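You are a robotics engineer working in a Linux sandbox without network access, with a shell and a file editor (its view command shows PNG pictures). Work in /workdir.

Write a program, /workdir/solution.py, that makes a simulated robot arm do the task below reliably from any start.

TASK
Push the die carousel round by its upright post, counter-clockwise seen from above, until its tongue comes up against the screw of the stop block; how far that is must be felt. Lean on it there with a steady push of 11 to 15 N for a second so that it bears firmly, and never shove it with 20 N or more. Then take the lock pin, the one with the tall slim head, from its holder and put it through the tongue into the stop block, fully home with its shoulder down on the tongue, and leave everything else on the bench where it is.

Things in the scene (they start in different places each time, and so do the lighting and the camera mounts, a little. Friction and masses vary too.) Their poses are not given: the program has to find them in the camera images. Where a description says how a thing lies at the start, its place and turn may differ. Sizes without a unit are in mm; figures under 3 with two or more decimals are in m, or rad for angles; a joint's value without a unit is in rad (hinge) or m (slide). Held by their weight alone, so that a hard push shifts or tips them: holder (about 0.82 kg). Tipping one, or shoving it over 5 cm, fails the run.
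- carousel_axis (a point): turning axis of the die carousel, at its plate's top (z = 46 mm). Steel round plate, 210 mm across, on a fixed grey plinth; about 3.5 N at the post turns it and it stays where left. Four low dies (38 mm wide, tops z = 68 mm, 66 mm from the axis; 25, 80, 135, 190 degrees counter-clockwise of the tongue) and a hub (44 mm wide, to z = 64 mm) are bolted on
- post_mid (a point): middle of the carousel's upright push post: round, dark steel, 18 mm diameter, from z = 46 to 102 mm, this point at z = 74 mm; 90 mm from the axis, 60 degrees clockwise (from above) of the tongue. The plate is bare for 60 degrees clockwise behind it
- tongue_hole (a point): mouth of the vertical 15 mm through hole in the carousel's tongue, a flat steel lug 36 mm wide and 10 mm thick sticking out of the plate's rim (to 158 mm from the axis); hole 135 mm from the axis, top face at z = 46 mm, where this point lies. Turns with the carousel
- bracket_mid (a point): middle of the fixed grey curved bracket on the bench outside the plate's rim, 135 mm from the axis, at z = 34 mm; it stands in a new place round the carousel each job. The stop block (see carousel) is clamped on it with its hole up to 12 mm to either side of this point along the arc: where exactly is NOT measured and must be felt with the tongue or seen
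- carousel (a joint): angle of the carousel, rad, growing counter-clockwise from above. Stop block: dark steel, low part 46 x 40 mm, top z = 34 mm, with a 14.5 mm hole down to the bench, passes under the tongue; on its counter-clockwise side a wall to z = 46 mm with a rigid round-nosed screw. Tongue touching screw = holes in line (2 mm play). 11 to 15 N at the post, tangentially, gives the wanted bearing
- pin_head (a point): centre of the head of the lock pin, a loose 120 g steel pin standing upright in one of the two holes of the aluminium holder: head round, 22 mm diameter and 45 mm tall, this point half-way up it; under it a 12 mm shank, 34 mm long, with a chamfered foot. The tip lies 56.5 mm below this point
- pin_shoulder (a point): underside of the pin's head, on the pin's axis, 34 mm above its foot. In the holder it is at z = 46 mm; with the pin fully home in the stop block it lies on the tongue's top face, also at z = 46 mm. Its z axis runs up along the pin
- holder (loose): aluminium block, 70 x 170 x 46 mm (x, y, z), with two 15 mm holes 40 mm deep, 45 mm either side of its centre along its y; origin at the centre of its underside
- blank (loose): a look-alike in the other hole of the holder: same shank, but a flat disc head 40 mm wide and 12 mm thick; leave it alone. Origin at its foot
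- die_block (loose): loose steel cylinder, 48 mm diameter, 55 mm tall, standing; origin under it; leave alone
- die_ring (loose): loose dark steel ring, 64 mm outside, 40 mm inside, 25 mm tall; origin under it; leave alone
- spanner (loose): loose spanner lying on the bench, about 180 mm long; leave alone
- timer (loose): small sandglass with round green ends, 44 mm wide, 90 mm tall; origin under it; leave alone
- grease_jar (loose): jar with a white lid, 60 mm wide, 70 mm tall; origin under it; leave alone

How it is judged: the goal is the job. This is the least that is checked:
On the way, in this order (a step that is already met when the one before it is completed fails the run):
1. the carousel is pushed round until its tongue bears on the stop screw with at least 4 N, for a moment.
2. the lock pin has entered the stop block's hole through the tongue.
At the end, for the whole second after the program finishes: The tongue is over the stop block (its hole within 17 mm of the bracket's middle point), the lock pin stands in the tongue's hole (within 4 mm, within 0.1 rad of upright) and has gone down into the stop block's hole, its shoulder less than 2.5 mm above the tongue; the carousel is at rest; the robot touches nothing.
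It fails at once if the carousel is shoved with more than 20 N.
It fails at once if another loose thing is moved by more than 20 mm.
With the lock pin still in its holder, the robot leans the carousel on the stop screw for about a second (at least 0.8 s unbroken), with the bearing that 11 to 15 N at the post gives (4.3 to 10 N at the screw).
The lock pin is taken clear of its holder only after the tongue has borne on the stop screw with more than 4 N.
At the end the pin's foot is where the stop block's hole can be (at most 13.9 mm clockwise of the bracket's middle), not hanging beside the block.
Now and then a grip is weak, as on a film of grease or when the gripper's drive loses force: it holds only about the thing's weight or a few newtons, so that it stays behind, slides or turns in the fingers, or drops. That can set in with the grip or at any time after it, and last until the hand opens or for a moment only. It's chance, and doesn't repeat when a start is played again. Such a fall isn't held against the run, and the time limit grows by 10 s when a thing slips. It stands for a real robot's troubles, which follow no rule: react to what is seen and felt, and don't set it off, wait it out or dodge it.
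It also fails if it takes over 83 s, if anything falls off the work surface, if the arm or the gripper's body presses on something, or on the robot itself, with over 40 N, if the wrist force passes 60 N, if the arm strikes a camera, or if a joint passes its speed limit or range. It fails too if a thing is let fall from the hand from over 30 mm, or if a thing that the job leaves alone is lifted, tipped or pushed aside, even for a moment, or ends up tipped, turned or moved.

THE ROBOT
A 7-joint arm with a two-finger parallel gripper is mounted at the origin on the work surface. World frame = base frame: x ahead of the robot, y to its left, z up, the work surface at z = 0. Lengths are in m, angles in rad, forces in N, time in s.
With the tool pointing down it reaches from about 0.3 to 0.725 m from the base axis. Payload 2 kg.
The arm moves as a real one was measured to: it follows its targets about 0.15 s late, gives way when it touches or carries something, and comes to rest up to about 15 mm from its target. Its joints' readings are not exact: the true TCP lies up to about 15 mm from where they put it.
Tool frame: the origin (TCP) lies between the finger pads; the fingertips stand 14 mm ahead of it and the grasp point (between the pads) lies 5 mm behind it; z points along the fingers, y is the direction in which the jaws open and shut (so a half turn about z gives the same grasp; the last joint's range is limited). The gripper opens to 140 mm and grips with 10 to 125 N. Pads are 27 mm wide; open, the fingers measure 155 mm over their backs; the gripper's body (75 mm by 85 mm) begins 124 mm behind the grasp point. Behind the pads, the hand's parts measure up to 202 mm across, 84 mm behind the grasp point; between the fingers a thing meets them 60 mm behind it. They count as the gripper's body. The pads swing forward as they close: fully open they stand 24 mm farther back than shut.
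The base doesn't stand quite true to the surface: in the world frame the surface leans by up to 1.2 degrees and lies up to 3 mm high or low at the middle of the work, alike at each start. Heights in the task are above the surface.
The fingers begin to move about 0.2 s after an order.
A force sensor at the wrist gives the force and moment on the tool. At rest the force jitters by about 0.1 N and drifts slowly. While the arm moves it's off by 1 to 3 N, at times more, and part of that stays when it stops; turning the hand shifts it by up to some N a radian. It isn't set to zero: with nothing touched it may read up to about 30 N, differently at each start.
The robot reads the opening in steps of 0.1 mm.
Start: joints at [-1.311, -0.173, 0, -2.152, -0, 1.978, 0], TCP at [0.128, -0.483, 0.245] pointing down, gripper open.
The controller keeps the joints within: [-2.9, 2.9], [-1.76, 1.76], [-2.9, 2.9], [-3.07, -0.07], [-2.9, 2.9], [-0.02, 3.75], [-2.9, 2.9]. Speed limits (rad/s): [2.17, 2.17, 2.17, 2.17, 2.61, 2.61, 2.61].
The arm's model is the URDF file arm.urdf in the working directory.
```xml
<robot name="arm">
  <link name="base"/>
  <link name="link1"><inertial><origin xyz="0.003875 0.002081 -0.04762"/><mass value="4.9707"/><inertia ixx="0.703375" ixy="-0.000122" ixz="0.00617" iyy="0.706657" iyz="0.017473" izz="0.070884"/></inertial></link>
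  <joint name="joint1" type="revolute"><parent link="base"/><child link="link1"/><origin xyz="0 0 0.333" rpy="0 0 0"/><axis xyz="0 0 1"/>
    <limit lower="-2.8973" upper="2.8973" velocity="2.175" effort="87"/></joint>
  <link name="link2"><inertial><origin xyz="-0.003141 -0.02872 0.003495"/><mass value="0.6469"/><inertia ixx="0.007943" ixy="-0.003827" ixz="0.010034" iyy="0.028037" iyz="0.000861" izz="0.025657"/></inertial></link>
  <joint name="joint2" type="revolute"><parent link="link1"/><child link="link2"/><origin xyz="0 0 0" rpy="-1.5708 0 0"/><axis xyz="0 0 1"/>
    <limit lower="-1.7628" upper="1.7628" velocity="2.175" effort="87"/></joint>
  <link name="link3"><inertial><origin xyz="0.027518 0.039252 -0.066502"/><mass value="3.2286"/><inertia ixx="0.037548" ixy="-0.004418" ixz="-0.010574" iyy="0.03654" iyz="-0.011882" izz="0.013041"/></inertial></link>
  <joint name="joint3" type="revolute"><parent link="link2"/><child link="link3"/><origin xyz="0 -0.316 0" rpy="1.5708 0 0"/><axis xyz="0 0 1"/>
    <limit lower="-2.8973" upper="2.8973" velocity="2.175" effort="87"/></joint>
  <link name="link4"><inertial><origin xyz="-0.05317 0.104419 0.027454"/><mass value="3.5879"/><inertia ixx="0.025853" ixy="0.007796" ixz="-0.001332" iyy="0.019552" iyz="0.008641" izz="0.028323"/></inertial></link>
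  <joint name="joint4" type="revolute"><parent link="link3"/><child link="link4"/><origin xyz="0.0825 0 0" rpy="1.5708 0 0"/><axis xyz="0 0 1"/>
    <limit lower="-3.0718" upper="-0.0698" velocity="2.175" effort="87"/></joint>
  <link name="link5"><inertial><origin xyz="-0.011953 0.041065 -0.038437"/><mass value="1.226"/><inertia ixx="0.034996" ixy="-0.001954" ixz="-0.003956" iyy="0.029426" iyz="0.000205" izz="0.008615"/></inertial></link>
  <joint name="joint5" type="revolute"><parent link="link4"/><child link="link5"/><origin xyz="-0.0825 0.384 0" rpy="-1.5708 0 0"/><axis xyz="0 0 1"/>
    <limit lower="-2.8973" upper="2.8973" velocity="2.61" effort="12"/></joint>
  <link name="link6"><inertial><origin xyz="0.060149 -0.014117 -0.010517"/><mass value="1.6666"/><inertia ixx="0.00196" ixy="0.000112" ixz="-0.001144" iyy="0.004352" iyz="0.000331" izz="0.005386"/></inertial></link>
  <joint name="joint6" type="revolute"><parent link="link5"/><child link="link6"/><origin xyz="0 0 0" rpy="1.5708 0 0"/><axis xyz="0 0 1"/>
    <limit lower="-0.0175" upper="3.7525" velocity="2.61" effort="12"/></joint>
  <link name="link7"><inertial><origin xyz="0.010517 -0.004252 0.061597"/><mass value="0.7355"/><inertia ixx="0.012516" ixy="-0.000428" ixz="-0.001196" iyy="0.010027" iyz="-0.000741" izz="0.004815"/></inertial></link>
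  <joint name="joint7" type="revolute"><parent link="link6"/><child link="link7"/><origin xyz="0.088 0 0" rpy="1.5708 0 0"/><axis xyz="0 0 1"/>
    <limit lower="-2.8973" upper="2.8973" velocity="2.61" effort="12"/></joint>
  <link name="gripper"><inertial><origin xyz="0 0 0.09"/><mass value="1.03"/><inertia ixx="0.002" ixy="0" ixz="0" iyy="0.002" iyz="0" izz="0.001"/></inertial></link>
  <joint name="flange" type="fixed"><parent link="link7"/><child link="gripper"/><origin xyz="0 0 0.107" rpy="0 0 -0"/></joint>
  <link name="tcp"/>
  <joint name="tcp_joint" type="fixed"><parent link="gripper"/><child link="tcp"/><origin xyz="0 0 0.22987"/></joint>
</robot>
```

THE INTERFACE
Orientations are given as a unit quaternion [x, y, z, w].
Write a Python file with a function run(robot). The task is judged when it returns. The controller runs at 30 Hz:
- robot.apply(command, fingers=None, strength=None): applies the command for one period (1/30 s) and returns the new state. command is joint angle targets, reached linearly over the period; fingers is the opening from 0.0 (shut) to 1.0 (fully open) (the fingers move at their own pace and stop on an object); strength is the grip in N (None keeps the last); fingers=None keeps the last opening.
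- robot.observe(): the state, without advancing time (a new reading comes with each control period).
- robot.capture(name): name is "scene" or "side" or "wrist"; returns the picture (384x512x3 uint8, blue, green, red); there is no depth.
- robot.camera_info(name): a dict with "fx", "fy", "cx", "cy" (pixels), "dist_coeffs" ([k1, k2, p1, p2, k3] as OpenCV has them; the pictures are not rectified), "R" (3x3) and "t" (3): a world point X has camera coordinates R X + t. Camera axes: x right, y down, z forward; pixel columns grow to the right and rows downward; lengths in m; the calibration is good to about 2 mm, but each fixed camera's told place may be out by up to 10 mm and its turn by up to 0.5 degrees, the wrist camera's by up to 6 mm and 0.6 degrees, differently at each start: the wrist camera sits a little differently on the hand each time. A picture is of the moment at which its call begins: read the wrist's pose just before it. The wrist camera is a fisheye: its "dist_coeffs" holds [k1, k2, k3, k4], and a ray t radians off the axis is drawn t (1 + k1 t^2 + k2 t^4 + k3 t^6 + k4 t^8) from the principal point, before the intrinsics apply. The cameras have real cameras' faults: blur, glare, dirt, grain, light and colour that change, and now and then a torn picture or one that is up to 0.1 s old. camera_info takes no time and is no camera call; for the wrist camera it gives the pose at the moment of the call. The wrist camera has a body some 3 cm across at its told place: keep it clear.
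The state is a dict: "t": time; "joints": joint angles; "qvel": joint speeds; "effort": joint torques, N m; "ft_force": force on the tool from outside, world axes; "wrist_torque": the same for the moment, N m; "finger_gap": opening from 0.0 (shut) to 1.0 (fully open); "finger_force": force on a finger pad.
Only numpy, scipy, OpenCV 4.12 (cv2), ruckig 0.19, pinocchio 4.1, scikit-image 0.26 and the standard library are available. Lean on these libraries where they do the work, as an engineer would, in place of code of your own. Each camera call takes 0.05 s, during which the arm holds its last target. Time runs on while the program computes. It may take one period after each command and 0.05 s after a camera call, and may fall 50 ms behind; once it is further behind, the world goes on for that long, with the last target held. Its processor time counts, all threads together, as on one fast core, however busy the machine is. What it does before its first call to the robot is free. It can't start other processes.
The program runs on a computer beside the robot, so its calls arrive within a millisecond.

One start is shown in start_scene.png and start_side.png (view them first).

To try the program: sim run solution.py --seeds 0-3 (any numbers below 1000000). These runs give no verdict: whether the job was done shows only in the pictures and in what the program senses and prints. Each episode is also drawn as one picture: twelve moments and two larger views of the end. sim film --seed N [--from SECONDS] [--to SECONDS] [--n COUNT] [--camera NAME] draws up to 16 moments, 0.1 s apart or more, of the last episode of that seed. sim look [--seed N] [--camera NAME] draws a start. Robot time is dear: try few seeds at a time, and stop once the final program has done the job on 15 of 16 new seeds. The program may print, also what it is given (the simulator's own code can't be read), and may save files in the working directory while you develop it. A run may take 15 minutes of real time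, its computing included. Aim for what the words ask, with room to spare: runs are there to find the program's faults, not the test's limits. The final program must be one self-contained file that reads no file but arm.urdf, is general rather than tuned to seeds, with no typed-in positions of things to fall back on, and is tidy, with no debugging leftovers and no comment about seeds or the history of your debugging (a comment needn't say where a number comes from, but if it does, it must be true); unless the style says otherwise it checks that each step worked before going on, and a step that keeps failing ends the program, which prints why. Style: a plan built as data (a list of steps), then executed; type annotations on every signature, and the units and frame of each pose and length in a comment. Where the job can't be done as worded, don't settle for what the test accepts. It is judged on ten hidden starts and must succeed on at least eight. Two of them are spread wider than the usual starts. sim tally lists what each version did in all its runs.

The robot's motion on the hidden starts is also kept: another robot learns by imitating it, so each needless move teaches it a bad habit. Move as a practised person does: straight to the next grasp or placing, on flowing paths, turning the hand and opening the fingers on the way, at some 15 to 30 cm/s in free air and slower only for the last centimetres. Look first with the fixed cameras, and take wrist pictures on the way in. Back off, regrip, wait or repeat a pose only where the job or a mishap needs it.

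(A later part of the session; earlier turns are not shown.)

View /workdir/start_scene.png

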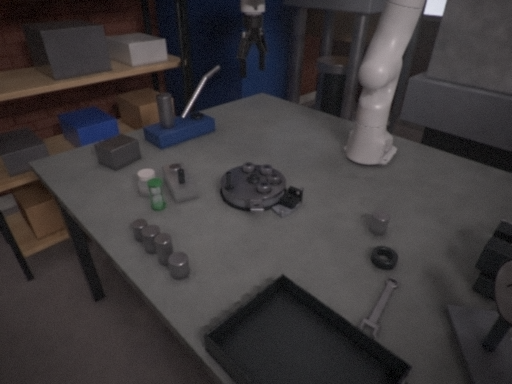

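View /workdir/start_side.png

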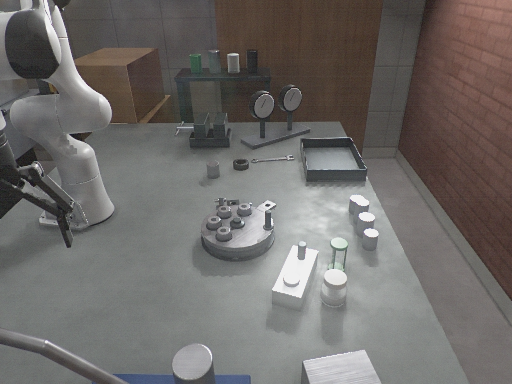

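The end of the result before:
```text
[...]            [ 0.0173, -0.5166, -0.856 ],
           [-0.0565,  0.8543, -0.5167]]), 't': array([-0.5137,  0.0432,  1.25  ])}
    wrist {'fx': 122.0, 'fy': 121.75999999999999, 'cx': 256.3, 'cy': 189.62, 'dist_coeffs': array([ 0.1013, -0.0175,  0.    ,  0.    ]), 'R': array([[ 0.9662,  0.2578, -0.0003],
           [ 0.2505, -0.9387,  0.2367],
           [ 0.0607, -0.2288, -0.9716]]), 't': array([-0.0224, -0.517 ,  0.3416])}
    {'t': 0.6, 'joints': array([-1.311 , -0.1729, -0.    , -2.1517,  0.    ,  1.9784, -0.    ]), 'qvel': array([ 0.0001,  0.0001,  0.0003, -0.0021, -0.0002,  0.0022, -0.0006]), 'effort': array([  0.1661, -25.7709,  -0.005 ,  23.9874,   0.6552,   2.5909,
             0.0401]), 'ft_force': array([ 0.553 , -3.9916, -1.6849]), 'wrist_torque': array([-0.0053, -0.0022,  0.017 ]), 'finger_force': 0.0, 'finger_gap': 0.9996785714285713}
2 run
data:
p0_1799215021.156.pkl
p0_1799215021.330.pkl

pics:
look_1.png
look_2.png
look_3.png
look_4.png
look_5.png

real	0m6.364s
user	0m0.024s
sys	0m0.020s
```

```bash
cd /workdir; rm data/*; cat > dev/probe0.py <<'E'
import numpy as np, pickle, time, os, sys
def run(robot):
    d={}
    for c in ("scene","side","wrist"):
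        d[c]=(robot.camera_info(c),[robot.capture(c) for _ in range(3)])
    d['s']=robot.observe()
    f=f'data/tmp_{abs(hash(tuple(d["scene"][0]["t"])))}.pkl'
    pickle.dump(d,open(f,'wb')); print('FILE',f)
E
cat > dev/go.py <<'E'
import subprocess,sys,re,os
prog,seeds,tag=sys.argv[1:4]
o=subprocess.run(['sim','run',prog,'--seeds',seeds]+sys.argv[4:],capture_output=True,text=True)
s=None
for l in (o.stdout+o.stderr).splitlines():
    m=re.match(r'seed (\d+)',l)
    if m: s=m.group(1)
    m=re.search(r'FILE (\S+)',l)
    if m: os.rename(m.group(1),f'data/{tag}_{s}.pkl')
    else: print(l)
E
python3 dev/go.py dev/probe0.py 0-11 p0 | grep -v printed | tail -3
cat > dev/top.py <<'E'
import pickle,numpy as np,cv2,sys
def proj(ci,P):
    return cv2.projectPoints(P.reshape(-1,3),cv2.Rodrigues(ci['R'])[0],ci['t'],np.array([[ci['fx'],0,ci['cx']],[0,ci['fy'],ci['cy']],[0,0,1]]),ci['dist_coeffs'])[0].reshape(P.shape[:-1]+(2,)).astype(np.float32)
X,Y=np.meshgrid(np.arange(.2,.85,.0015),np.arange(.35,-.45,-.0015))
P=np.stack([X,Y,X*0+.046],-1)
for cam in('side','scene'):
    ims=[]
    for s in range(12):
        d=pickle.load(open(f'data/p0_{s}.pkl','rb')); ci,im=d[cam]
        if s==0: print(-ci['R'].T@ci['t'])
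        im=np.mean(im,0).astype(np.float32)
        t=cv2.remap(im,proj(ci,P),None,cv2.INTER_CUBIC); t=np.clip(t*110/np.median(t),0,255).astype(np.uint8)
        cv2.putText(t,str(s),(5,20),0,.7,(0,255,255),2); ims.append(t)
    cv2.imwrite(f'pics/top_{cam}.png',np.vstack([np.hstack(ims[i:i+4]) for i in (0,4,8)]))
E
python3 dev/top.py
```

View /workdir/pics/top_side.png

View /workdir/pics/top_scene.png

```text
seed 11: ran (1.75 s)
  peaks (forces smoothed over 0.04 s; joint_speed as a share of its limit): {'wrist_N': 0.07, 'joint_speed': 0.0}
12 run
[ 0.56614778 -1.01316816  0.67923563]
[1.16280062 0.51394303 0.60884301]
```

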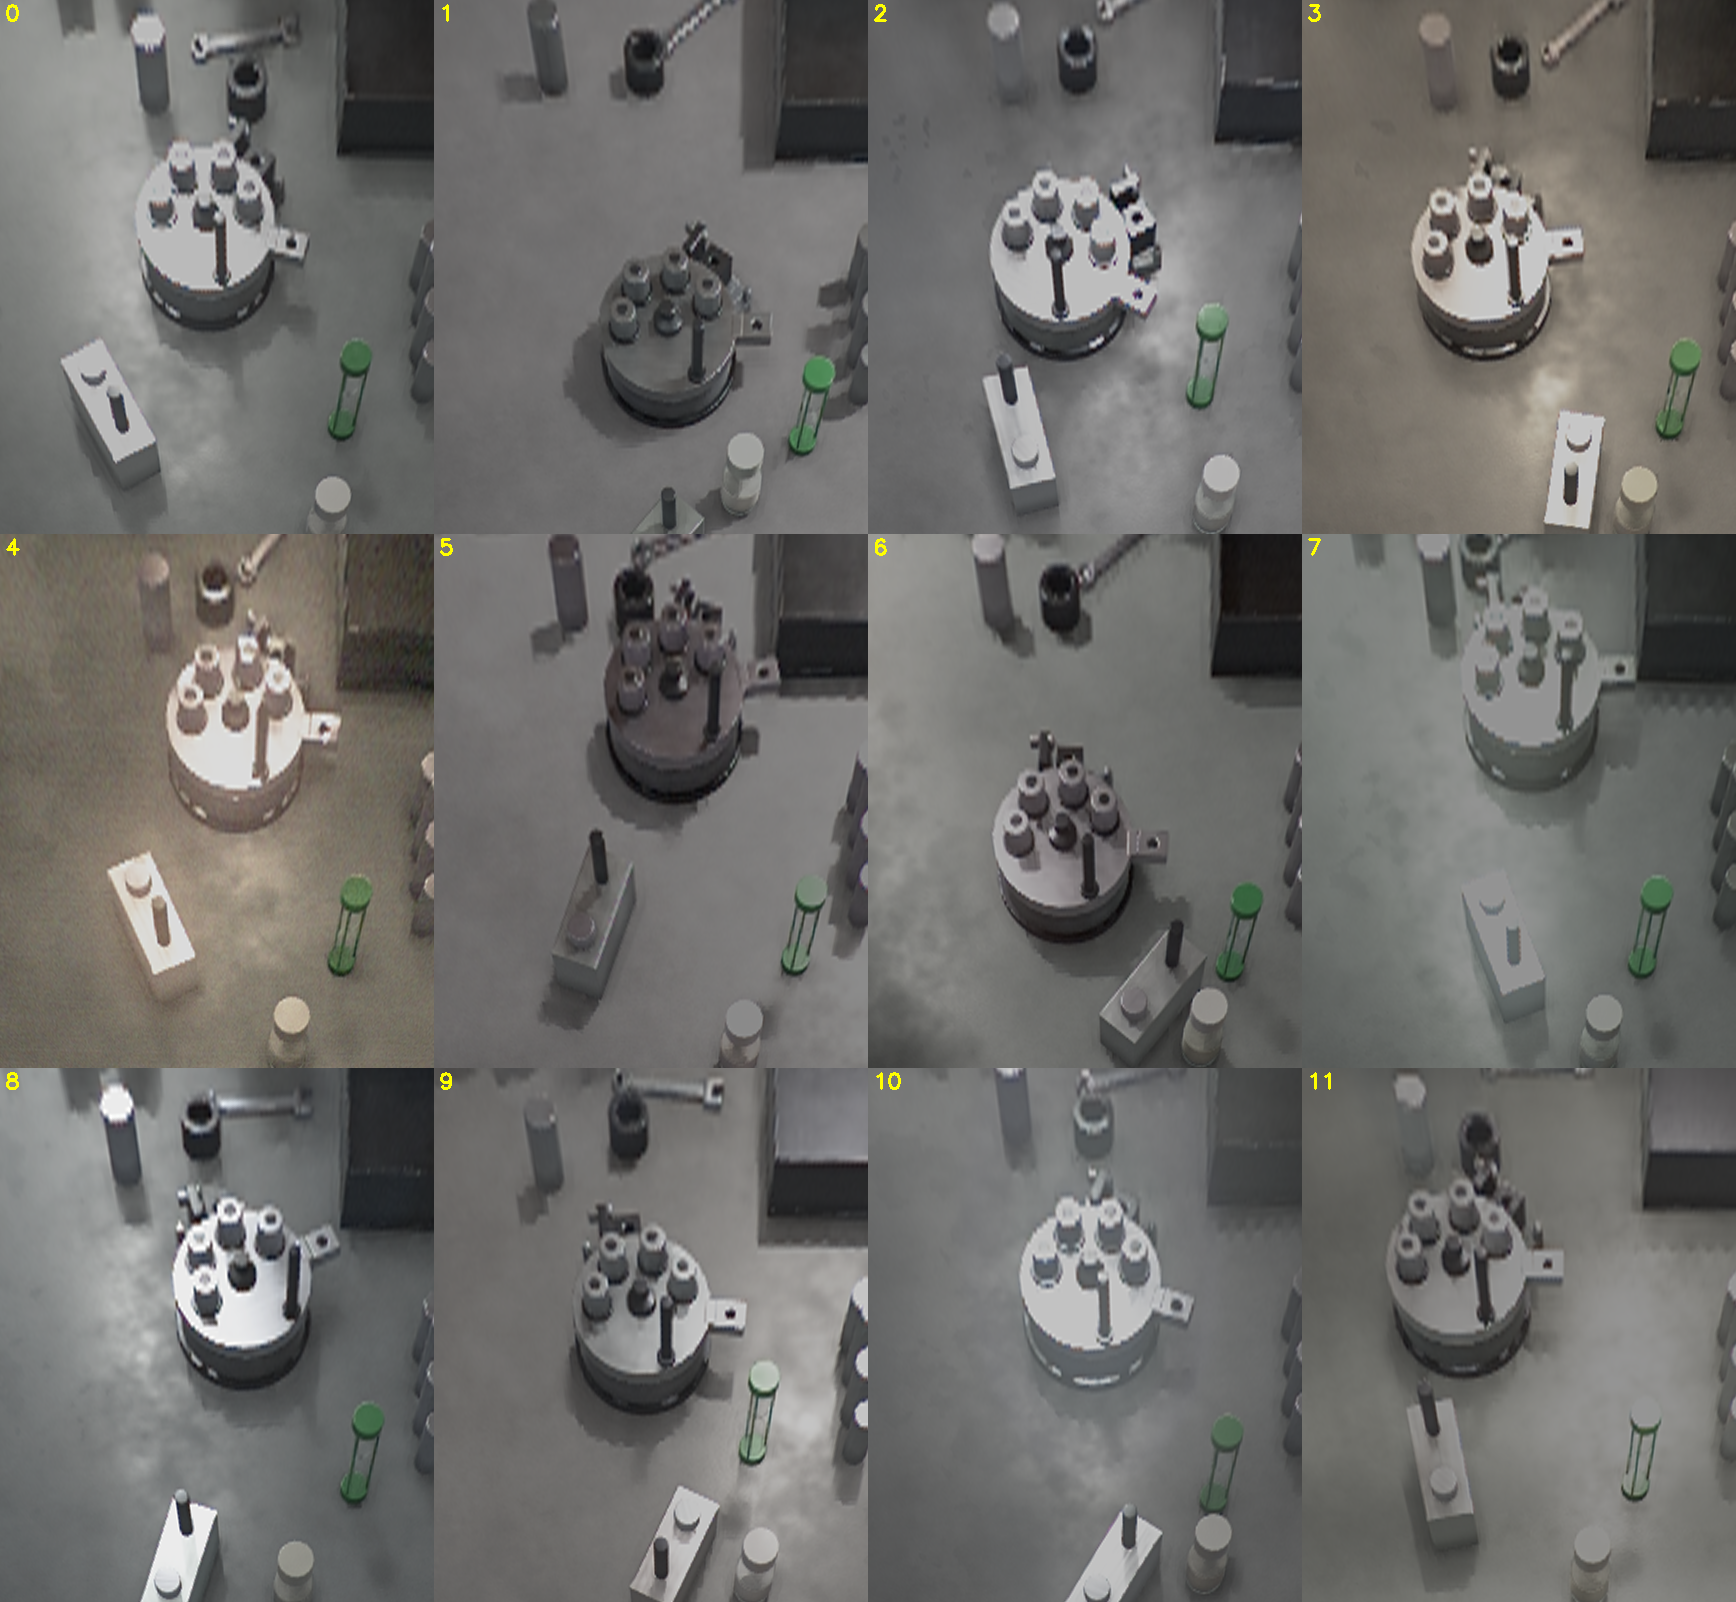

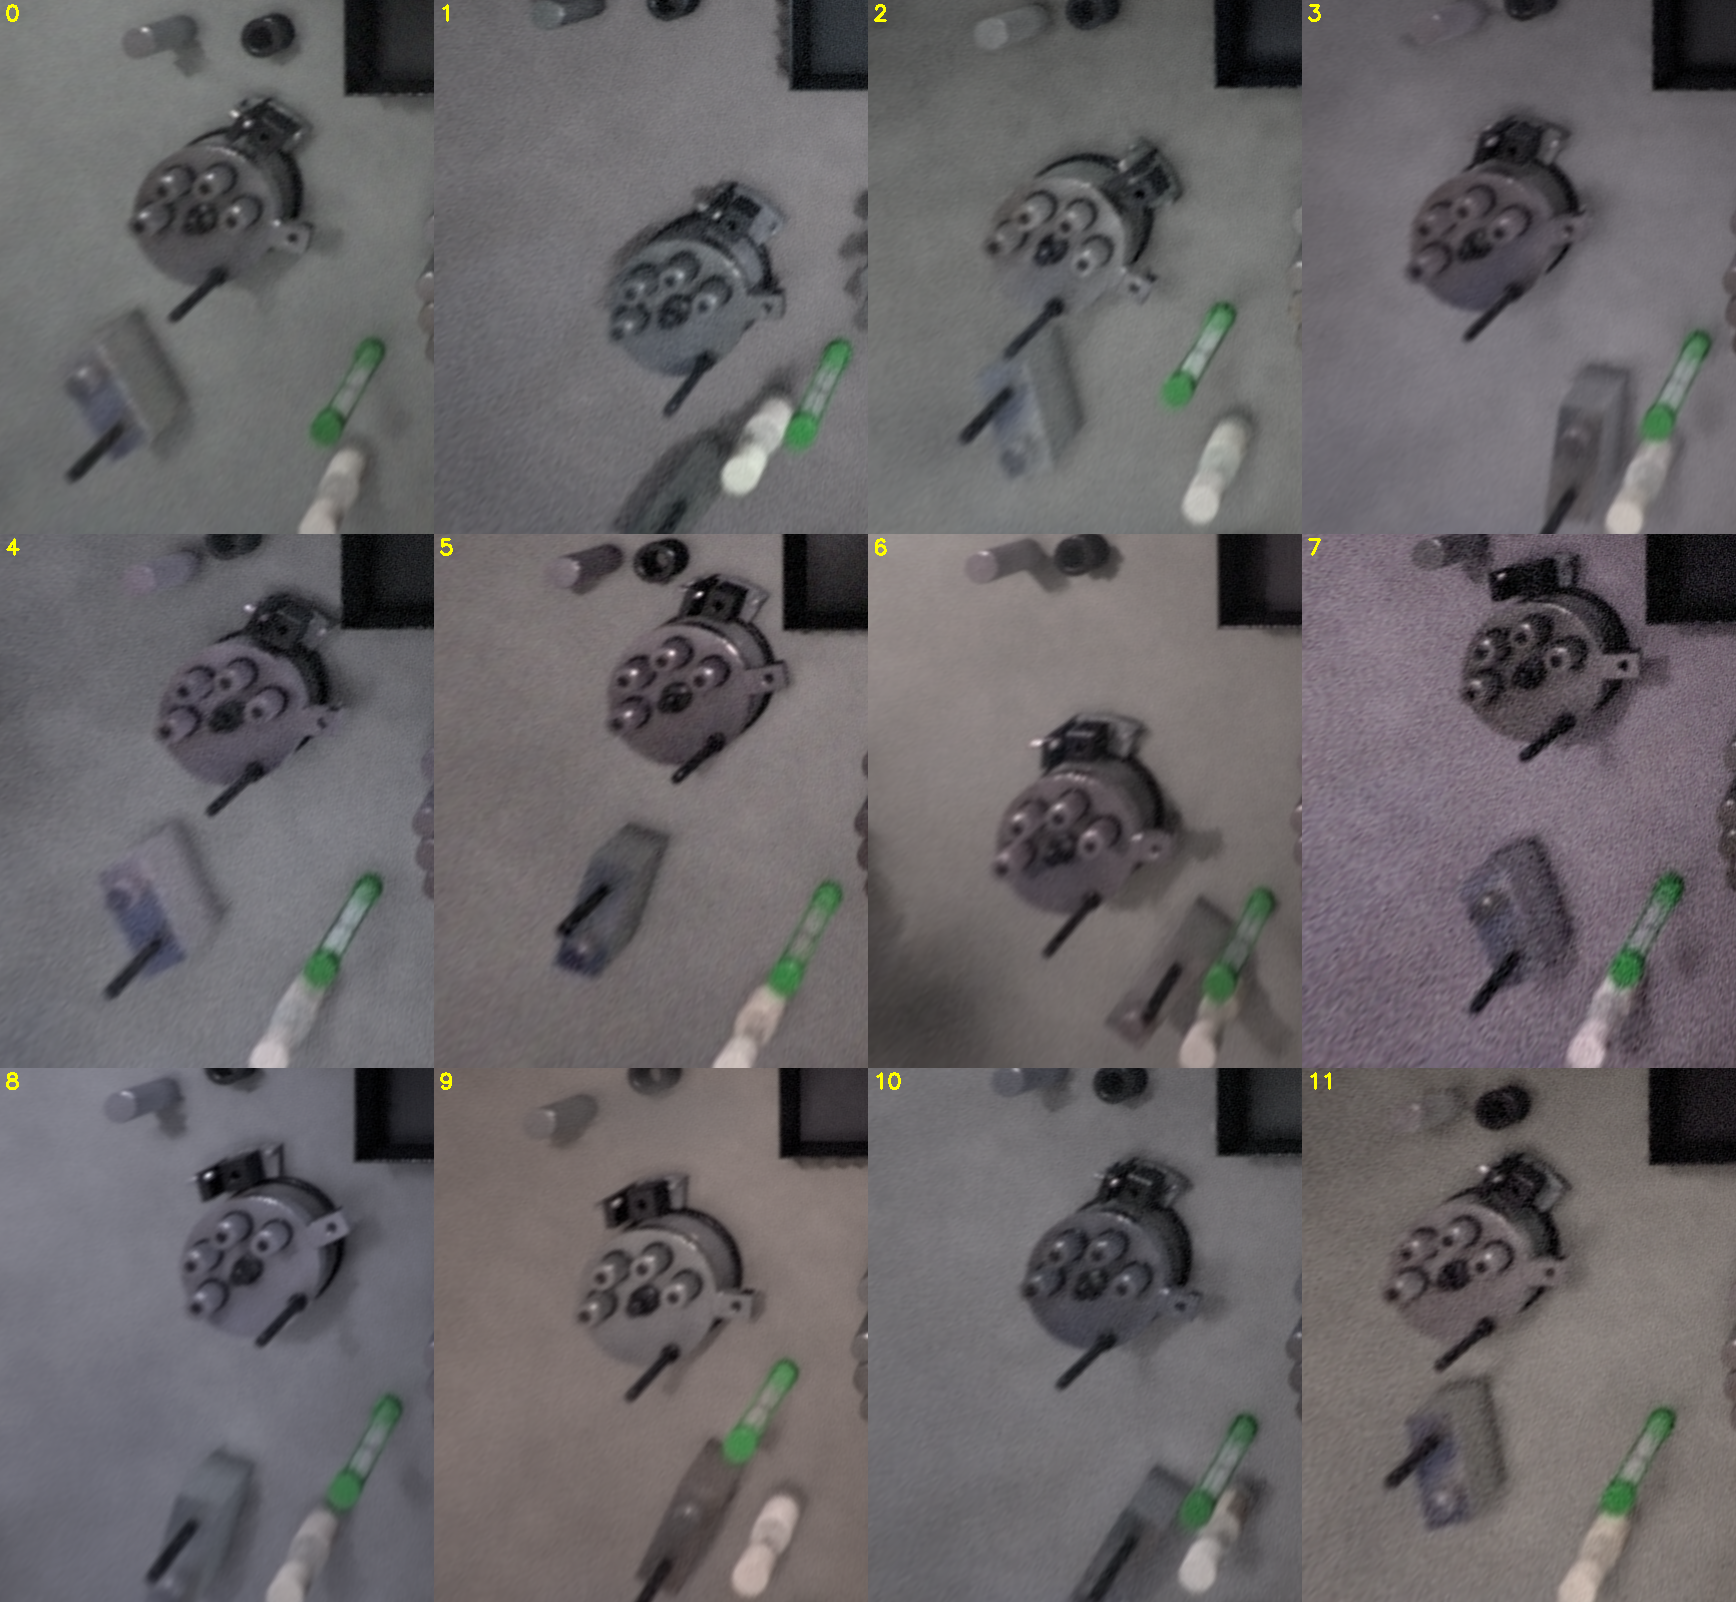

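```bash
cd /workdir; cat > dev/probe1.py <<'E'
import numpy as np, pickle, pinocchio as pin
M=pin.buildModelFromUrdf('arm.urdf');D=M.createData();F=M.getFrameId('tcp')
def fk(q):
    pin.framesForwardKinematics(M,D,q);return D.oMf[F].copy()
def rot(y):
    c,s=np.cos(y),np.sin(y);return np.array([[c,s,0],[s,-c,0],[0,0,-1.]])
def ik(x,q):
    q=q.copy()
    for _ in range(4):
        T=fk(q);e=np.r_[x[:3]-T.translation,pin.log3(rot(x[3])@T.rotation.T)]
        J=pin.computeFrameJacobian(M,D,q,F,pin.LOCAL_WORLD_ALIGNED);i=[0,1,3,4,5,6]
        q[i]+=np.linalg.solve(J[:,i],e)
    return q
def run(robot):
    d={'log':[],'pics':[]}
    for c in ("scene","side","wrist"):
        d[c]=(robot.camera_info(c),[robot.capture(c) for _ in range(2)])
    s=robot.observe();q=s['joints'].copy();T=fk(q);print(T)
    x=np.r_[T.translation,np.arctan2(T.rotation[1,0],T.rotation[0,0])]
    def go(g,dur,hold,f,every=0):
        nonlocal x,q
        g=np.array(g);n=int(dur*30)
        for i in range(1,n+int(hold*30)+1):
            u=min(i/n,1);u=u**3*(10-15*u+6*u*u);r=x+(g-x)*u;q=ik(r,q)
            s=robot.apply(q,f);d['log'].append((r,q,s))
            if (every and i%every==0 and i<n) or i==n+int(hold*30):
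                d['pics'].append((robot.observe(),robot.camera_info('wrist'),robot.capture('wrist')))
        x=g
    go([.48,-.33,.15,-1.2],2,.7,.4,20)
    go([.55,-.06,.135,-1.2],1.7,.7,0,17)
    go([.6,.03,.135,0.2],2.5,1,0)
    go([.6,.04,.135,0.2],1,.5,0)
    go([.6,.03,.135,0.2],1,.5,0)
    go([.45,-.28,.135,0.2],2,.7,.16)
    f=f'data/tmp_{abs(hash(tuple(d["scene"][0]["t"])))}.pkl'
    pickle.dump(d,open(f,'wb')); print('FILE',f)
E
python3 dev/go.py dev/probe1.py 0-2 p1
cat > dev/an1.py <<'E'
import sys;sys.path.insert(0,'dev')
from probe1 import *
import cv2
np.set_printoptions(precision=1,suppress=True,linewidth=200)
rows=[]
for sd in range(3):
    d=pickle.load(open(f'data/p1_{sd}.pkl','rb'))
    f0=d['log'][0][2]['ft_force']
    if sd<2:
      for r,q,s in d['log'][::(6 if sd==0 else 15)]:
        T=fk(s['joints']);print('%.2f'%s['t'],r[:3]*1e3,(T.translation-r[:3])*1e3,(s['joints']-q)*1e3,s['ft_force']-f0,'%.2f'%s['finger_gap'])
    s,ci,_=d['pics'][3];T=fk(s['joints']);print((T.rotation.T@(-ci['R'].T@ci['t']-T.translation))*1e3,T.rotation.T@ci['R'].T*1e3)
    rows.append(np.hstack([cv2.resize(d['pics'][i][2][70:270,156:356],None,fx=3,fy=3,interpolation=cv2.INTER_CUBIC) for i in (5,6,9)]))
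cv2.imwrite('pics/w.png',np.vstack(rows))
E
python3 dev/an1.py
```

View /workdir/pics/w.png

```text
seed 0: ran (16.4 s)
  peaks (forces smoothed over 0.04 s; joint_speed as a share of its limit): {'wrist_N': 2.33, 'joint_speed': 0.35}
  printed:
      R =
        0.256887    -0.966441 -0.000118932
       -0.966441    -0.256887  0.000474295
     -0.00048893 -6.89966e-06           -1
      p = 0.128436 -0.48318 0.244906
    
seed 1: ran (16.4 s)
  peaks (forces smoothed over 0.04 s; joint_speed as a share of its limit): {'wrist_N': 2.33, 'joint_speed': 0.35}
  printed:
      R =
        0.256885    -0.966442 -0.000115298
       -0.966442    -0.256885  0.000465767
    -0.000479755 -8.22019e-06           -1
      p =  0.128438 -0.483183   0.24491
    
seed 2: ran (16.4 s)
  peaks (forces smoothed over 0.04 s; joint_speed as a share of its limit): {'wrist_N': 2.33, 'joint_speed': 0.35}
  printed:
      R =
        0.256886    -0.966442 -0.000120131
       -0.966442    -0.256886  0.000474502
    -0.000489439  -5.7933e-06           -1
      p =  0.128435 -0.483181  0.244905
    
seed 0 drawn, picture: /workdir/pics/film_17_0.png
seed 1 drawn, picture: /workdir/pics/film_17_1.png
seed 2 drawn, picture: /workdir/pics/film_17_2.png
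3 run
0.33 [ 128.5 -483.2  244.9] [-0. -0.  0.] [-0.   0.5  0.   0.6  0.  -0.6 -0. ] [0. 0. 0.] 1.00
0.53 [ 133.1 -481.2  243.7] [-4.6 -2.   1.3] [-10.1   1.9   0.1   5.4   0.   -4.   -8.6] [-0.2 -0.1 -0.2] 0.96
0.73 [ 153.6 -472.2  238.1] [-19.1  -7.5   4.8] [-44.6   6.4   3.6  20.4   0.  -18.7 -43.5] [-1.4 -0.6 -0.2] 0.60
0.93 [ 193.8 -454.7  227.3] [-33.1 -10.6   8.7] [-81.2   5.7  11.4  33.    0.  -45.9 -74.7] [-1.1 -0.7 -0.6] 0.40
1.18 [ 250.3 -430.1  212. ] [-39.  -11.1  11.3] [-98.3 -14.1  18.8  19.4   0.  -55.2 -86.4] [-0.8 -0.5  0.2] 0.40
1.38 [ 315.2 -401.8  194.5] [-50.9 -15.5  14.7] [-122.1  -46.9   22.5   -8.9    0.   -55.8 -104.6] [-0.3  0.8  0.3] 0.40
1.58 [ 378.4 -374.3  177.4] [-46.8  -9.9  11.5] [-105.4  -73.4   27.4  -52.1    0.   -33.4  -87.1] [ 0.2  1.1 -0. ] 0.40
1.83 [ 430.2 -351.7  163.5] [-29.4  -0.9   6.3] [-63.6 -62.9  27.4 -59.8   0.  -10.7 -49.3] [ 1.3  1.4 -0.4] 0.40
2.03 [ 463.9 -337.   154.4] [-28.8  -2.8   6.1] [-62.7 -61.2  27.4 -61.3   0.   -7.3 -45.4] [0.3 0.1 0.1] 0.40
2.23 [ 478.2 -330.8  150.5] [-12.9   4.9   1.5] [-33.8 -31.6  27.2 -36.    0.   -5.1 -21.4] [ 0.5  1.1 -0.1] 0.40
2.43 [ 480. -330.  150.] [-4.2  5.  -1.6] [-19.7  -7.5  22.  -12.3   0.   -5.2 -12.3] [ 0.2  0.2 -0.5] 0.40
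2.63 [ 480. -330.  150.] [-3.8  2.6 -1. ] [-19.3  -5.2  18.6  -7.9   0.   -5.2 -12.3] [-0.1 -0.  -0. ] 0.40
2.83 [ 480. -330.  150.] [-3.6  2.7 -0.9] [-18.9  -5.2  18.6  -7.8   0.   -5.2 -12.3] [-0.1  0.1 -0.1] 0.40
3.03 [ 480. -330.  150.] [-3.6  2.8 -0.9] [-18.8  -5.2  18.6  -7.8   0.   -5.2 -12.3] [-0.1  0.  -0.2] 0.40
3.28 [ 480.3 -328.8  149.9] [-3.9  1.6 -0.9] [-20.8  -4.1  18.6  -6.1   0.   -5.7 -14.2] [-0.2  0.1 -0.1] 0.40
3.48 [ 483.8 -315.2  149.2] [ -6.  -10.   -0.1] [-39.4   8.2  18.6  12.6   0.  -12.2 -33.7] [-0.8 -0.2 -0.1] 0.18
3.68 [ 492.7 -280.9  147.3] [ -6.4 -27.4  -0.1] [-66.1  35.   18.6  49.3   0.  -26.4 -62.9] [-0.6 -1.1  0.4] 0.00
3.93 [ 506.1 -229.3  144.4] [ -5.9 -33.5  -3.6] [-77.7  55.2  18.6  69.8   0.  -43.4 -79.1] [-0.8 -0.5 -0.7] 0.00
4.13 [ 521.4 -170.3  141.1] [ -9.2 -42.2  -1.9] [ -98.1   47.    19.8   63.8    0.   -49.6 -100. ] [-0.3 -2.5 -0.2] 0.00
4.33 [ 535.3 -116.7  138.1] [ -7.9 -31.8  -1.8] [-83.1  28.3  22.6  39.2   0.  -41.9 -86.3] [-0.4  0.8 -0. ] 0.00
4.58 [545.1 -79.1 136.1] [ -6.8 -19.3  -2.2] [-60.1  15.8  22.6  21.    0.  -32.8 -59.2] [-0.2 -0.5 -0.3] 0.00
4.78 [549.4 -62.2 135.1] [-5.6 -7.8 -1. ] [-38.6   8.5  22.6  14.    0.  -29.5 -35.2] [-0.4  0.5 -0.1] 0.00
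4.98 [550. -60. 135.] [-4.1  2.9 -0.7] [-18.2   7.4  22.   13.    0.  -27.9 -12.8] [-0.1  0.9 -0.2] 0.00
5.18 [550. -60. 135.] [-4.3 -0.  -0.7] [-17.9   7.4  16.5  13.    0.  -27.8 -12.2] [-0.5 -0.5 -0. ] 0.00
5.38 [550. -60. 135.] [-4.4 -0.2 -0.7] [-17.8   7.4  16.   13.    0.  -27.8 -12.2] [-0.2  0.1  0.1] 0.00
5.58 [550. -60. 135.] [-4.4 -0.2 -0.7] [-17.8   7.4  16.   13.    0.  -27.8 -12.2] [-0.3 -0.   0.1] 0.00
5.83 [550.1 -59.9 135. ] [-4.4 -0.3 -0.7] [-18.    7.3  16.   12.8   0.  -27.8 -10.5] [-0.3  0.   0. ] 0.00
6.03 [551.  -58.3 135. ] [-5.2 -1.6 -0.7] [-20.4   5.3  16.   10.2   0.  -27.   11.4] [-0.3 -0.   0.1] 0.00
6.23 [553.4 -53.8 135. ] [-7.  -3.  -0.6] [-23.1  -0.3  16.    2.8   0.  -24.2  64.8] [-0.5 -0.4 -0. ] 0.00
6.43 [557.7 -46.1 135. ] [-9.8 -4.9 -0.4] [-26.9 -10.3  16.  -10.3   0.  -18.3 112.8] [-0.7 -0.2 -0.2] 0.00
6.63 [563.6 -35.5 135. ] [-12.5  -6.9   0.4] [-30.4 -21.6  16.  -24.    0.  -12.3 153.5] [-0.8 -0.1 -0. ] 0.00
6.83 [570.7 -22.8 135. ] [-12.8  -8.1   0.6] [-32.  -26.3  16.  -31.    0.   -6.2 183.1] [-0.4 -0.5  0.2] 0.00
7.03 [578.1  -9.4 135. ] [-12.   -8.6   0.2] [-32.1 -27.4  16.  -35.1   0.    0.9 196.9] [-0.6 -0.8  0.2] 0.00
7.23 [585.3   3.5 135. ] [-10.3  -8.    0. ] [-30.5 -27.6  16.  -37.5   0.    8.3 192.7] [-1.2  0.5 -0.3] 0.00
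7.43 [591.4  14.5 135. ] [-8.1 -6.6 -0.2] [-27.6 -25.9  16.  -37.4   0.   15.2 171. ] [-1.5 -0.1 -0.1] 0.00
7.63 [596.   22.8 135. ] [-5.4 -4.5 -0.5] [-24.1 -22.2  16.  -34.4   0.   20.7 135.3] [-1.8 -0.5 -0.2] 0.00
7.83 [598.7  27.7 135. ] [-2.8 -2.3 -0.7] [-20.3 -17.3  16.  -29.4   0.   24.1  92.2] [-1.5 -0.4  0.1] 0.00
8.03 [599.9  29.8 135. ] [-0.6 -0.3 -0.9] [-17.3 -12.6  16.  -23.9   0.   25.5  51.2] [-1.6 -1.  -0.1] 0.00
8.23 [600.  30. 135.] [ 0.6  0.6 -1. ] [-15.9  -9.8  16.  -20.4   0.   25.7  24.8] [-1.8 -1.   0.2] 0.00
8.43 [600.  30. 135.] [ 0.8  0.6 -0.9] [-15.9  -9.5  16.  -19.9   0.   25.7  17.7] [-1.9 -1.2  0.2] 0.00
8.63 [600.  30. 135.] [ 0.8  0.6 -0.9] [-15.9  -9.5  16.  -19.9   0.   25.7  16.6] [-1.8 -1.1  0. ] 0.00
8.83 [600.  30. 135.] [ 0.8  0.6 -0.9] [-15.9  -9.5  16.  -19.9   0.   25.7  16.4] [-1.9 -1.1  0.1] 0.00
9.03 [600.  30. 135.] [ 0.8  0.6 -0.9] [-15.9  -9.5  16.  -19.9   0.   25.7  16.4] [-1.8 -1.1  0.1] 0.00
9.28 [600.  30. 135.] [ 0.8  0.6 -0.9] [-15.9  -9.5  16.  -19.9   0.   25.7  16.4] [-1.8 -1.1  0.1] 0.00
9.48 [600.   30.9 135. ] [ 0.8 -0.3 -0.9] [-17.3  -9.7  16.  -20.1   0.   25.7  14.9] [-1.8 -1.2  0.1] 0.00
9.68 [600.   33.8 135. ] [ 0.7 -2.  -0.9] [-20.2 -10.1  16.  -20.6   0.   25.9  10.1] [-1.7 -1.5  0.2] 0.00
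9.88 [600.   37.4 135. ] [ 0.7 -2.2 -0.8] [-20.6 -10.5  16.  -21.1   0.   26.2   4.1] [-1.8 -1.3  0. ] 0.00
10.08 [600.   39.6 135. ] [ 0.7 -1.  -0.9] [-18.5 -10.3  16.  -21.    0.   26.3   0.3] [-1.6 -0.7  0. ] 0.00
10.28 [600.  40. 135.] [ 0.8  0.2 -0.9] [-16.6 -10.   16.  -20.5   0.   26.4  -0.3] [-1.5 -1.1 -0.1] 0.00
10.48 [600.  40. 135.] [ 0.8  0.2 -0.9] [-16.5  -9.9  16.  -20.4   0.   26.4  -0.3] [-1.5 -1.1  0. ] 0.00
10.68 [600.  40. 135.] [ 0.8  0.2 -0.9] [-16.5  -9.9  16.  -20.4   0.   26.4  -0.3] [-1.5 -1.   0.1] 0.00
10.93 [600.   39.8 135. ] [ 0.8  0.4 -0.9] [-16.2  -9.8  16.  -20.4   0.   26.4   0.1] [-1.6 -1.1 -0. ] 0.00
11.13 [600.   37.9 135. ] [ 0.8  2.2 -0.9] [-13.   -9.5  15.9 -19.9   0.   26.2   3.2] [-1.6 -1.1 -0. ] 0.00
11.33 [600.   34.4 135. ] [ 1.   3.8 -0.9] [ -7.2  -8.9  12.7 -19.    0.   26.    9.1] [-2.  -1.  -0.3] 0.00
11.53 [600.   31.2 135. ] [ 1.2  3.5 -0.9] [ -1.9  -8.4   7.3 -18.3   0.   25.8  14.3] [-1.8 -1.  -0.1] 0.00
11.73 [600.  30. 135.] [ 1.3  2.4 -0.9] [  0.1  -8.2   3.6 -18.1   0.   25.7  16.3] [-1.3 -1.1 -0. ] 0.00
11.93 [600.  30. 135.] [ 1.3  2.  -0.9] [  0.1  -8.2   2.9 -18.1   0.   25.7  16.4] [-1.5 -0.8 -0.1] 0.00
12.13 [600.  30. 135.] [ 1.3  2.  -0.9] [  0.1  -8.2   2.9 -18.1   0.   25.7  16.4] [-1.5 -0.9 -0.2] 0.00
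12.38 [600.  30. 135.] [ 1.3  2.  -0.9] [  0.1  -8.2   2.9 -18.    0.   25.7  16.4] [-1.5 -0.7 -0.1] 0.00
12.58 [598.   25.9 135. ] [ 3.3  5.9 -0.9] [ 6.8 -2.   2.6 -9.4  0.  23.1 23. ] [-1.4 -0.5 -0.1] 0.04
12.78 [589.3   7.8 135. ] [12.1 17.5 -1.1] [30.1 24.1 -1.3 26.7  0.  12.5 44.4] [-1.7  0.2  0.4] 0.16
12.98 [572.1 -27.6 135. ] [23.  28.  -5.9] [56.5 66.8 -7.3 75.1  0.  -4.8 68.3] [-1.  -0.5 -0.1] 0.16
13.18 [548.  -77.5 135. ] [28.  34.4 -6.9] [ 80.   84.5 -13.6  97.    0.  -22.7  90. ] [-1.1 -0.   0.2] 0.16
13.38 [ 520.3 -134.7  135. ] [25.9 36.6 -4.4] [ 95.1  72.1 -18.8  86.6   0.  -35.8 103.7] [-1.2 -0.9 -0.3] 0.16
13.58 [ 493.4 -190.4  135. ] [19.9 34.5 -3.5] [ 95.3  50.7 -21.4  61.7   0.  -41.  103.3] [-1.7 -1.2 -0.1] 0.16
13.78 [ 471.3 -236.1  135. ] [14.1 27.1 -3.4] [ 80.1  32.  -21.8  37.5   0.  -34.   87.3] [-2.  -1.7  0.6] 0.16
13.98 [ 456.9 -265.8  135. ] [ 7.7 16.2 -3.5] [ 56.   22.9 -21.8  25.2   0.  -28.2  60.8] [-2.3 -1.7  0.9] 0.16
14.18 [ 450.8 -278.4  135. ] [ 1.4  5.7 -3.3] [ 32.7  19.4 -21.8  20.8   0.  -25.2  33.8] [-2.2 -1.5  0.3] 0.16
14.38 [ 450. -280.  135.] [-1.5  0.6 -3.2] [ 20.4  18.9 -20.7  20.1   0.  -24.   18.5] [-1.8 -1.4 -0.1] 0.16
14.58 [ 450. -280.  135.] [-0.7  1.8 -3.2] [ 19.8  18.9 -17.4  20.1   0.  -23.9  17.7] [-1.6 -0.8 -0.2] 0.16
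14.78 [ 450. -280.  135.] [-0.6  1.8 -3.2] [ 19.6  18.9 -17.1  20.1   0.  -23.8  17.7] [-1.7 -1.  -0.1] 0.16
14.98 [ 450. -280.  135.] [-0.7  1.8 -3.2] [ 19.5  18.9 -17.1  20.1   0.  -23.8  17.7] [-1.7 -1.1 -0.1] 0.16
[ -78.6  -23.  -209.3] [[   -0.9   971.5   237.2]
 [-1000.     -1.      0.1]
 [    0.3  -237.2   971.5]]
0.33 [ 128.5 -483.2  244.9] [-0. -0.  0.] [-0.   0.5 -0.   0.6  0.  -0.6 -0. ] [0. 0. 0.] 1.00
0.83 [ 171.3 -464.5  233.3] [-26.5  -9.5   6.7] [-63.5   7.7   7.1  28.    0.  -31.2 -60.6] [-1.4 -0.4  0.2] 0.42
1.38 [ 315.2 -401.8  194.5] [-50.9 -15.5  14.7] [-122.1  -46.9   22.5   -8.9    0.   -55.8 -104.6] [0.3 0.2 0.8] 0.40
1.93 [ 449.5 -343.3  158.2] [-32.   -3.3   6.5] [-68.3 -65.7  27.4 -64.3   0.   -9.8 -51.2] [ 0.5  0.3 -0.3] 0.40
2.43 [ 480. -330.  150.] [-4.2  5.  -1.6] [-19.7  -7.5  22.  -12.3   0.   -5.2 -12.3] [ 0.4  0.2 -0.2] 0.40
2.93 [ 480. -330.  150.] [-3.6  2.8 -0.9] [-18.8  -5.2  18.6  -7.8   0.   -5.2 -12.3] [-0.1  0.4 -0. ] 0.40
3.48 [ 483.8 -315.2  149.2] [ -6.  -10.   -0.1] [-39.4   8.2  18.6  12.6   0.  -12.2 -33.7] [-0.1 -0.3 -0.2] 0.18
4.03 [ 513.7 -200.   142.8] [ -8.7 -41.6  -2.6] [-94.3  54.1  18.7  71.3   0.  -49.  -95.3] [-0.4 -0.5 -0.5] 0.00
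4.58 [545.1 -79.1 136.1] [ -6.8 -19.3  -2.2] [-60.   15.8  22.6  21.    0.  -32.8 -59.2] [ 0.3 -0.6  0.4] 0.00
5.08 [550. -60. 135.] [-4.2  1.6 -0.7] [-17.9   7.4  19.3  13.    0.  -27.8 -12.2] [-0.1  0.4  0. ] 0.00
5.58 [550. -60. 135.] [-4.4 -0.2 -0.7] [-17.8   7.4  16.   13.    0.  -27.8 -12.2] [0.2 0.5 0.3] 0.00
6.13 [552.  -56.4 135. ] [-6.  -2.3 -0.7] [-21.8   3.   16.    7.2   0.  -25.9  36.3] [0.2 0.3 0. ] 0.00
6.63 [563.6 -35.5 135. ] [-12.5  -6.9   0.4] [-30.4 -21.6  16.  -24.    0.  -12.3 153.4] [ 0.4 -0.   0.2] 0.00
7.13 [581.8  -2.8 135. ] [-11.2  -8.4   0.1] [-31.5 -27.7  16.  -36.5   0.    4.6 197.1] [0.  1.5 0.6] 0.00
7.63 [596.   22.8 135. ] [-5.4 -4.5 -0.5] [-24.1 -22.2  16.  -34.4   0.   20.7 135.3] [0.2 1.  0.1] 0.00
8.13 [600.  30. 135.] [ 0.2  0.3 -0.9] [-16.3 -10.9  16.  -21.7   0.   25.7  35.3] [0.4 1.6 0.2] 0.00
8.63 [600.  30. 135.] [ 0.8  0.6 -0.9] [-15.9  -9.5  16.  -19.9   0.   25.7  16.6] [0.1 1.4 0.2] 0.00
9.13 [600.  30. 135.] [ 0.8  0.6 -0.9] [-15.9  -9.5  16.  -19.9   0.   25.7  16.4] [0.1 1.4 0.1] 0.00
9.68 [600.   33.8 135. ] [ 0.7 -2.  -0.9] [-20.2 -10.1  16.  -20.6   0.   25.9  10.1] [0.4 1.2 0.2] 0.00
10.18 [600.  40. 135.] [ 0.8 -0.3 -0.9] [-17.3 -10.1  16.  -20.7   0.   26.4  -0.2] [0.5 1.5 0.4] 0.00
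10.68 [600.  40. 135.] [ 0.8  0.2 -0.9] [-16.5  -9.9  16.  -20.4   0.   26.4  -0.3] [0.5 1.3 0.1] 0.00
11.23 [600.   36.2 135. ] [ 0.9  3.3 -0.9] [-10.3  -9.2  14.9 -19.4   0.   26.1   6. ] [0.3 1.4 0.1] 0.00
11.73 [600.  30. 135.] [ 1.3  2.4 -0.9] [  0.1  -8.2   3.6 -18.1   0.   25.7  16.3] [ 0.4  1.2 -0.1] 0.00
12.23 [600.  30. 135.] [ 1.3  2.  -0.9] [  0.1  -8.2   2.9 -18.1   0.   25.7  16.4] [ 0.2  1.3 -0.1] 0.00
12.78 [589.3   7.8 135. ] [12.1 17.5 -1.1] [30.1 24.1 -1.3 26.7  0.  12.5 44.4] [0.1 2.2 0.6] 0.16
13.28 [ 534.3 -105.7  135. ] [27.8 36.  -5.5] [ 89.1  80.6 -16.4  94.9   0.  -30.1  98.3] [1.3 2.6 0. ] 0.16
13.78 [ 471.3 -236.1  135. ] [14.1 27.1 -3.4] [ 80.1  32.  -21.8  37.5   0.  -34.   87.3] [-0.1  0.4  0.3] 0.16
14.28 [ 450.1 -279.9  135. ] [-0.7  2.1 -3.3] [ 24.7  18.9 -21.7  20.2   0.  -24.4  23.8] [-0.4  0.8  0.2] 0.16
14.78 [ 450. -280.  135.] [-0.6  1.8 -3.2] [ 19.6  18.9 -17.1  20.1   0.  -23.8  17.7] [0.3 1.5 0.1] 0.16
[ -78.6  -23.  -209.3] [[   -0.9   971.5   237.2]
 [-1000.     -1.      0.1]
 [    0.3  -237.2   971.5]]
[ -78.6  -23.  -209.3] [[   -0.9   971.5   237.2]
 [-1000.     -1.      0.1]
 [    0.3  -237.2   971.5]]
```

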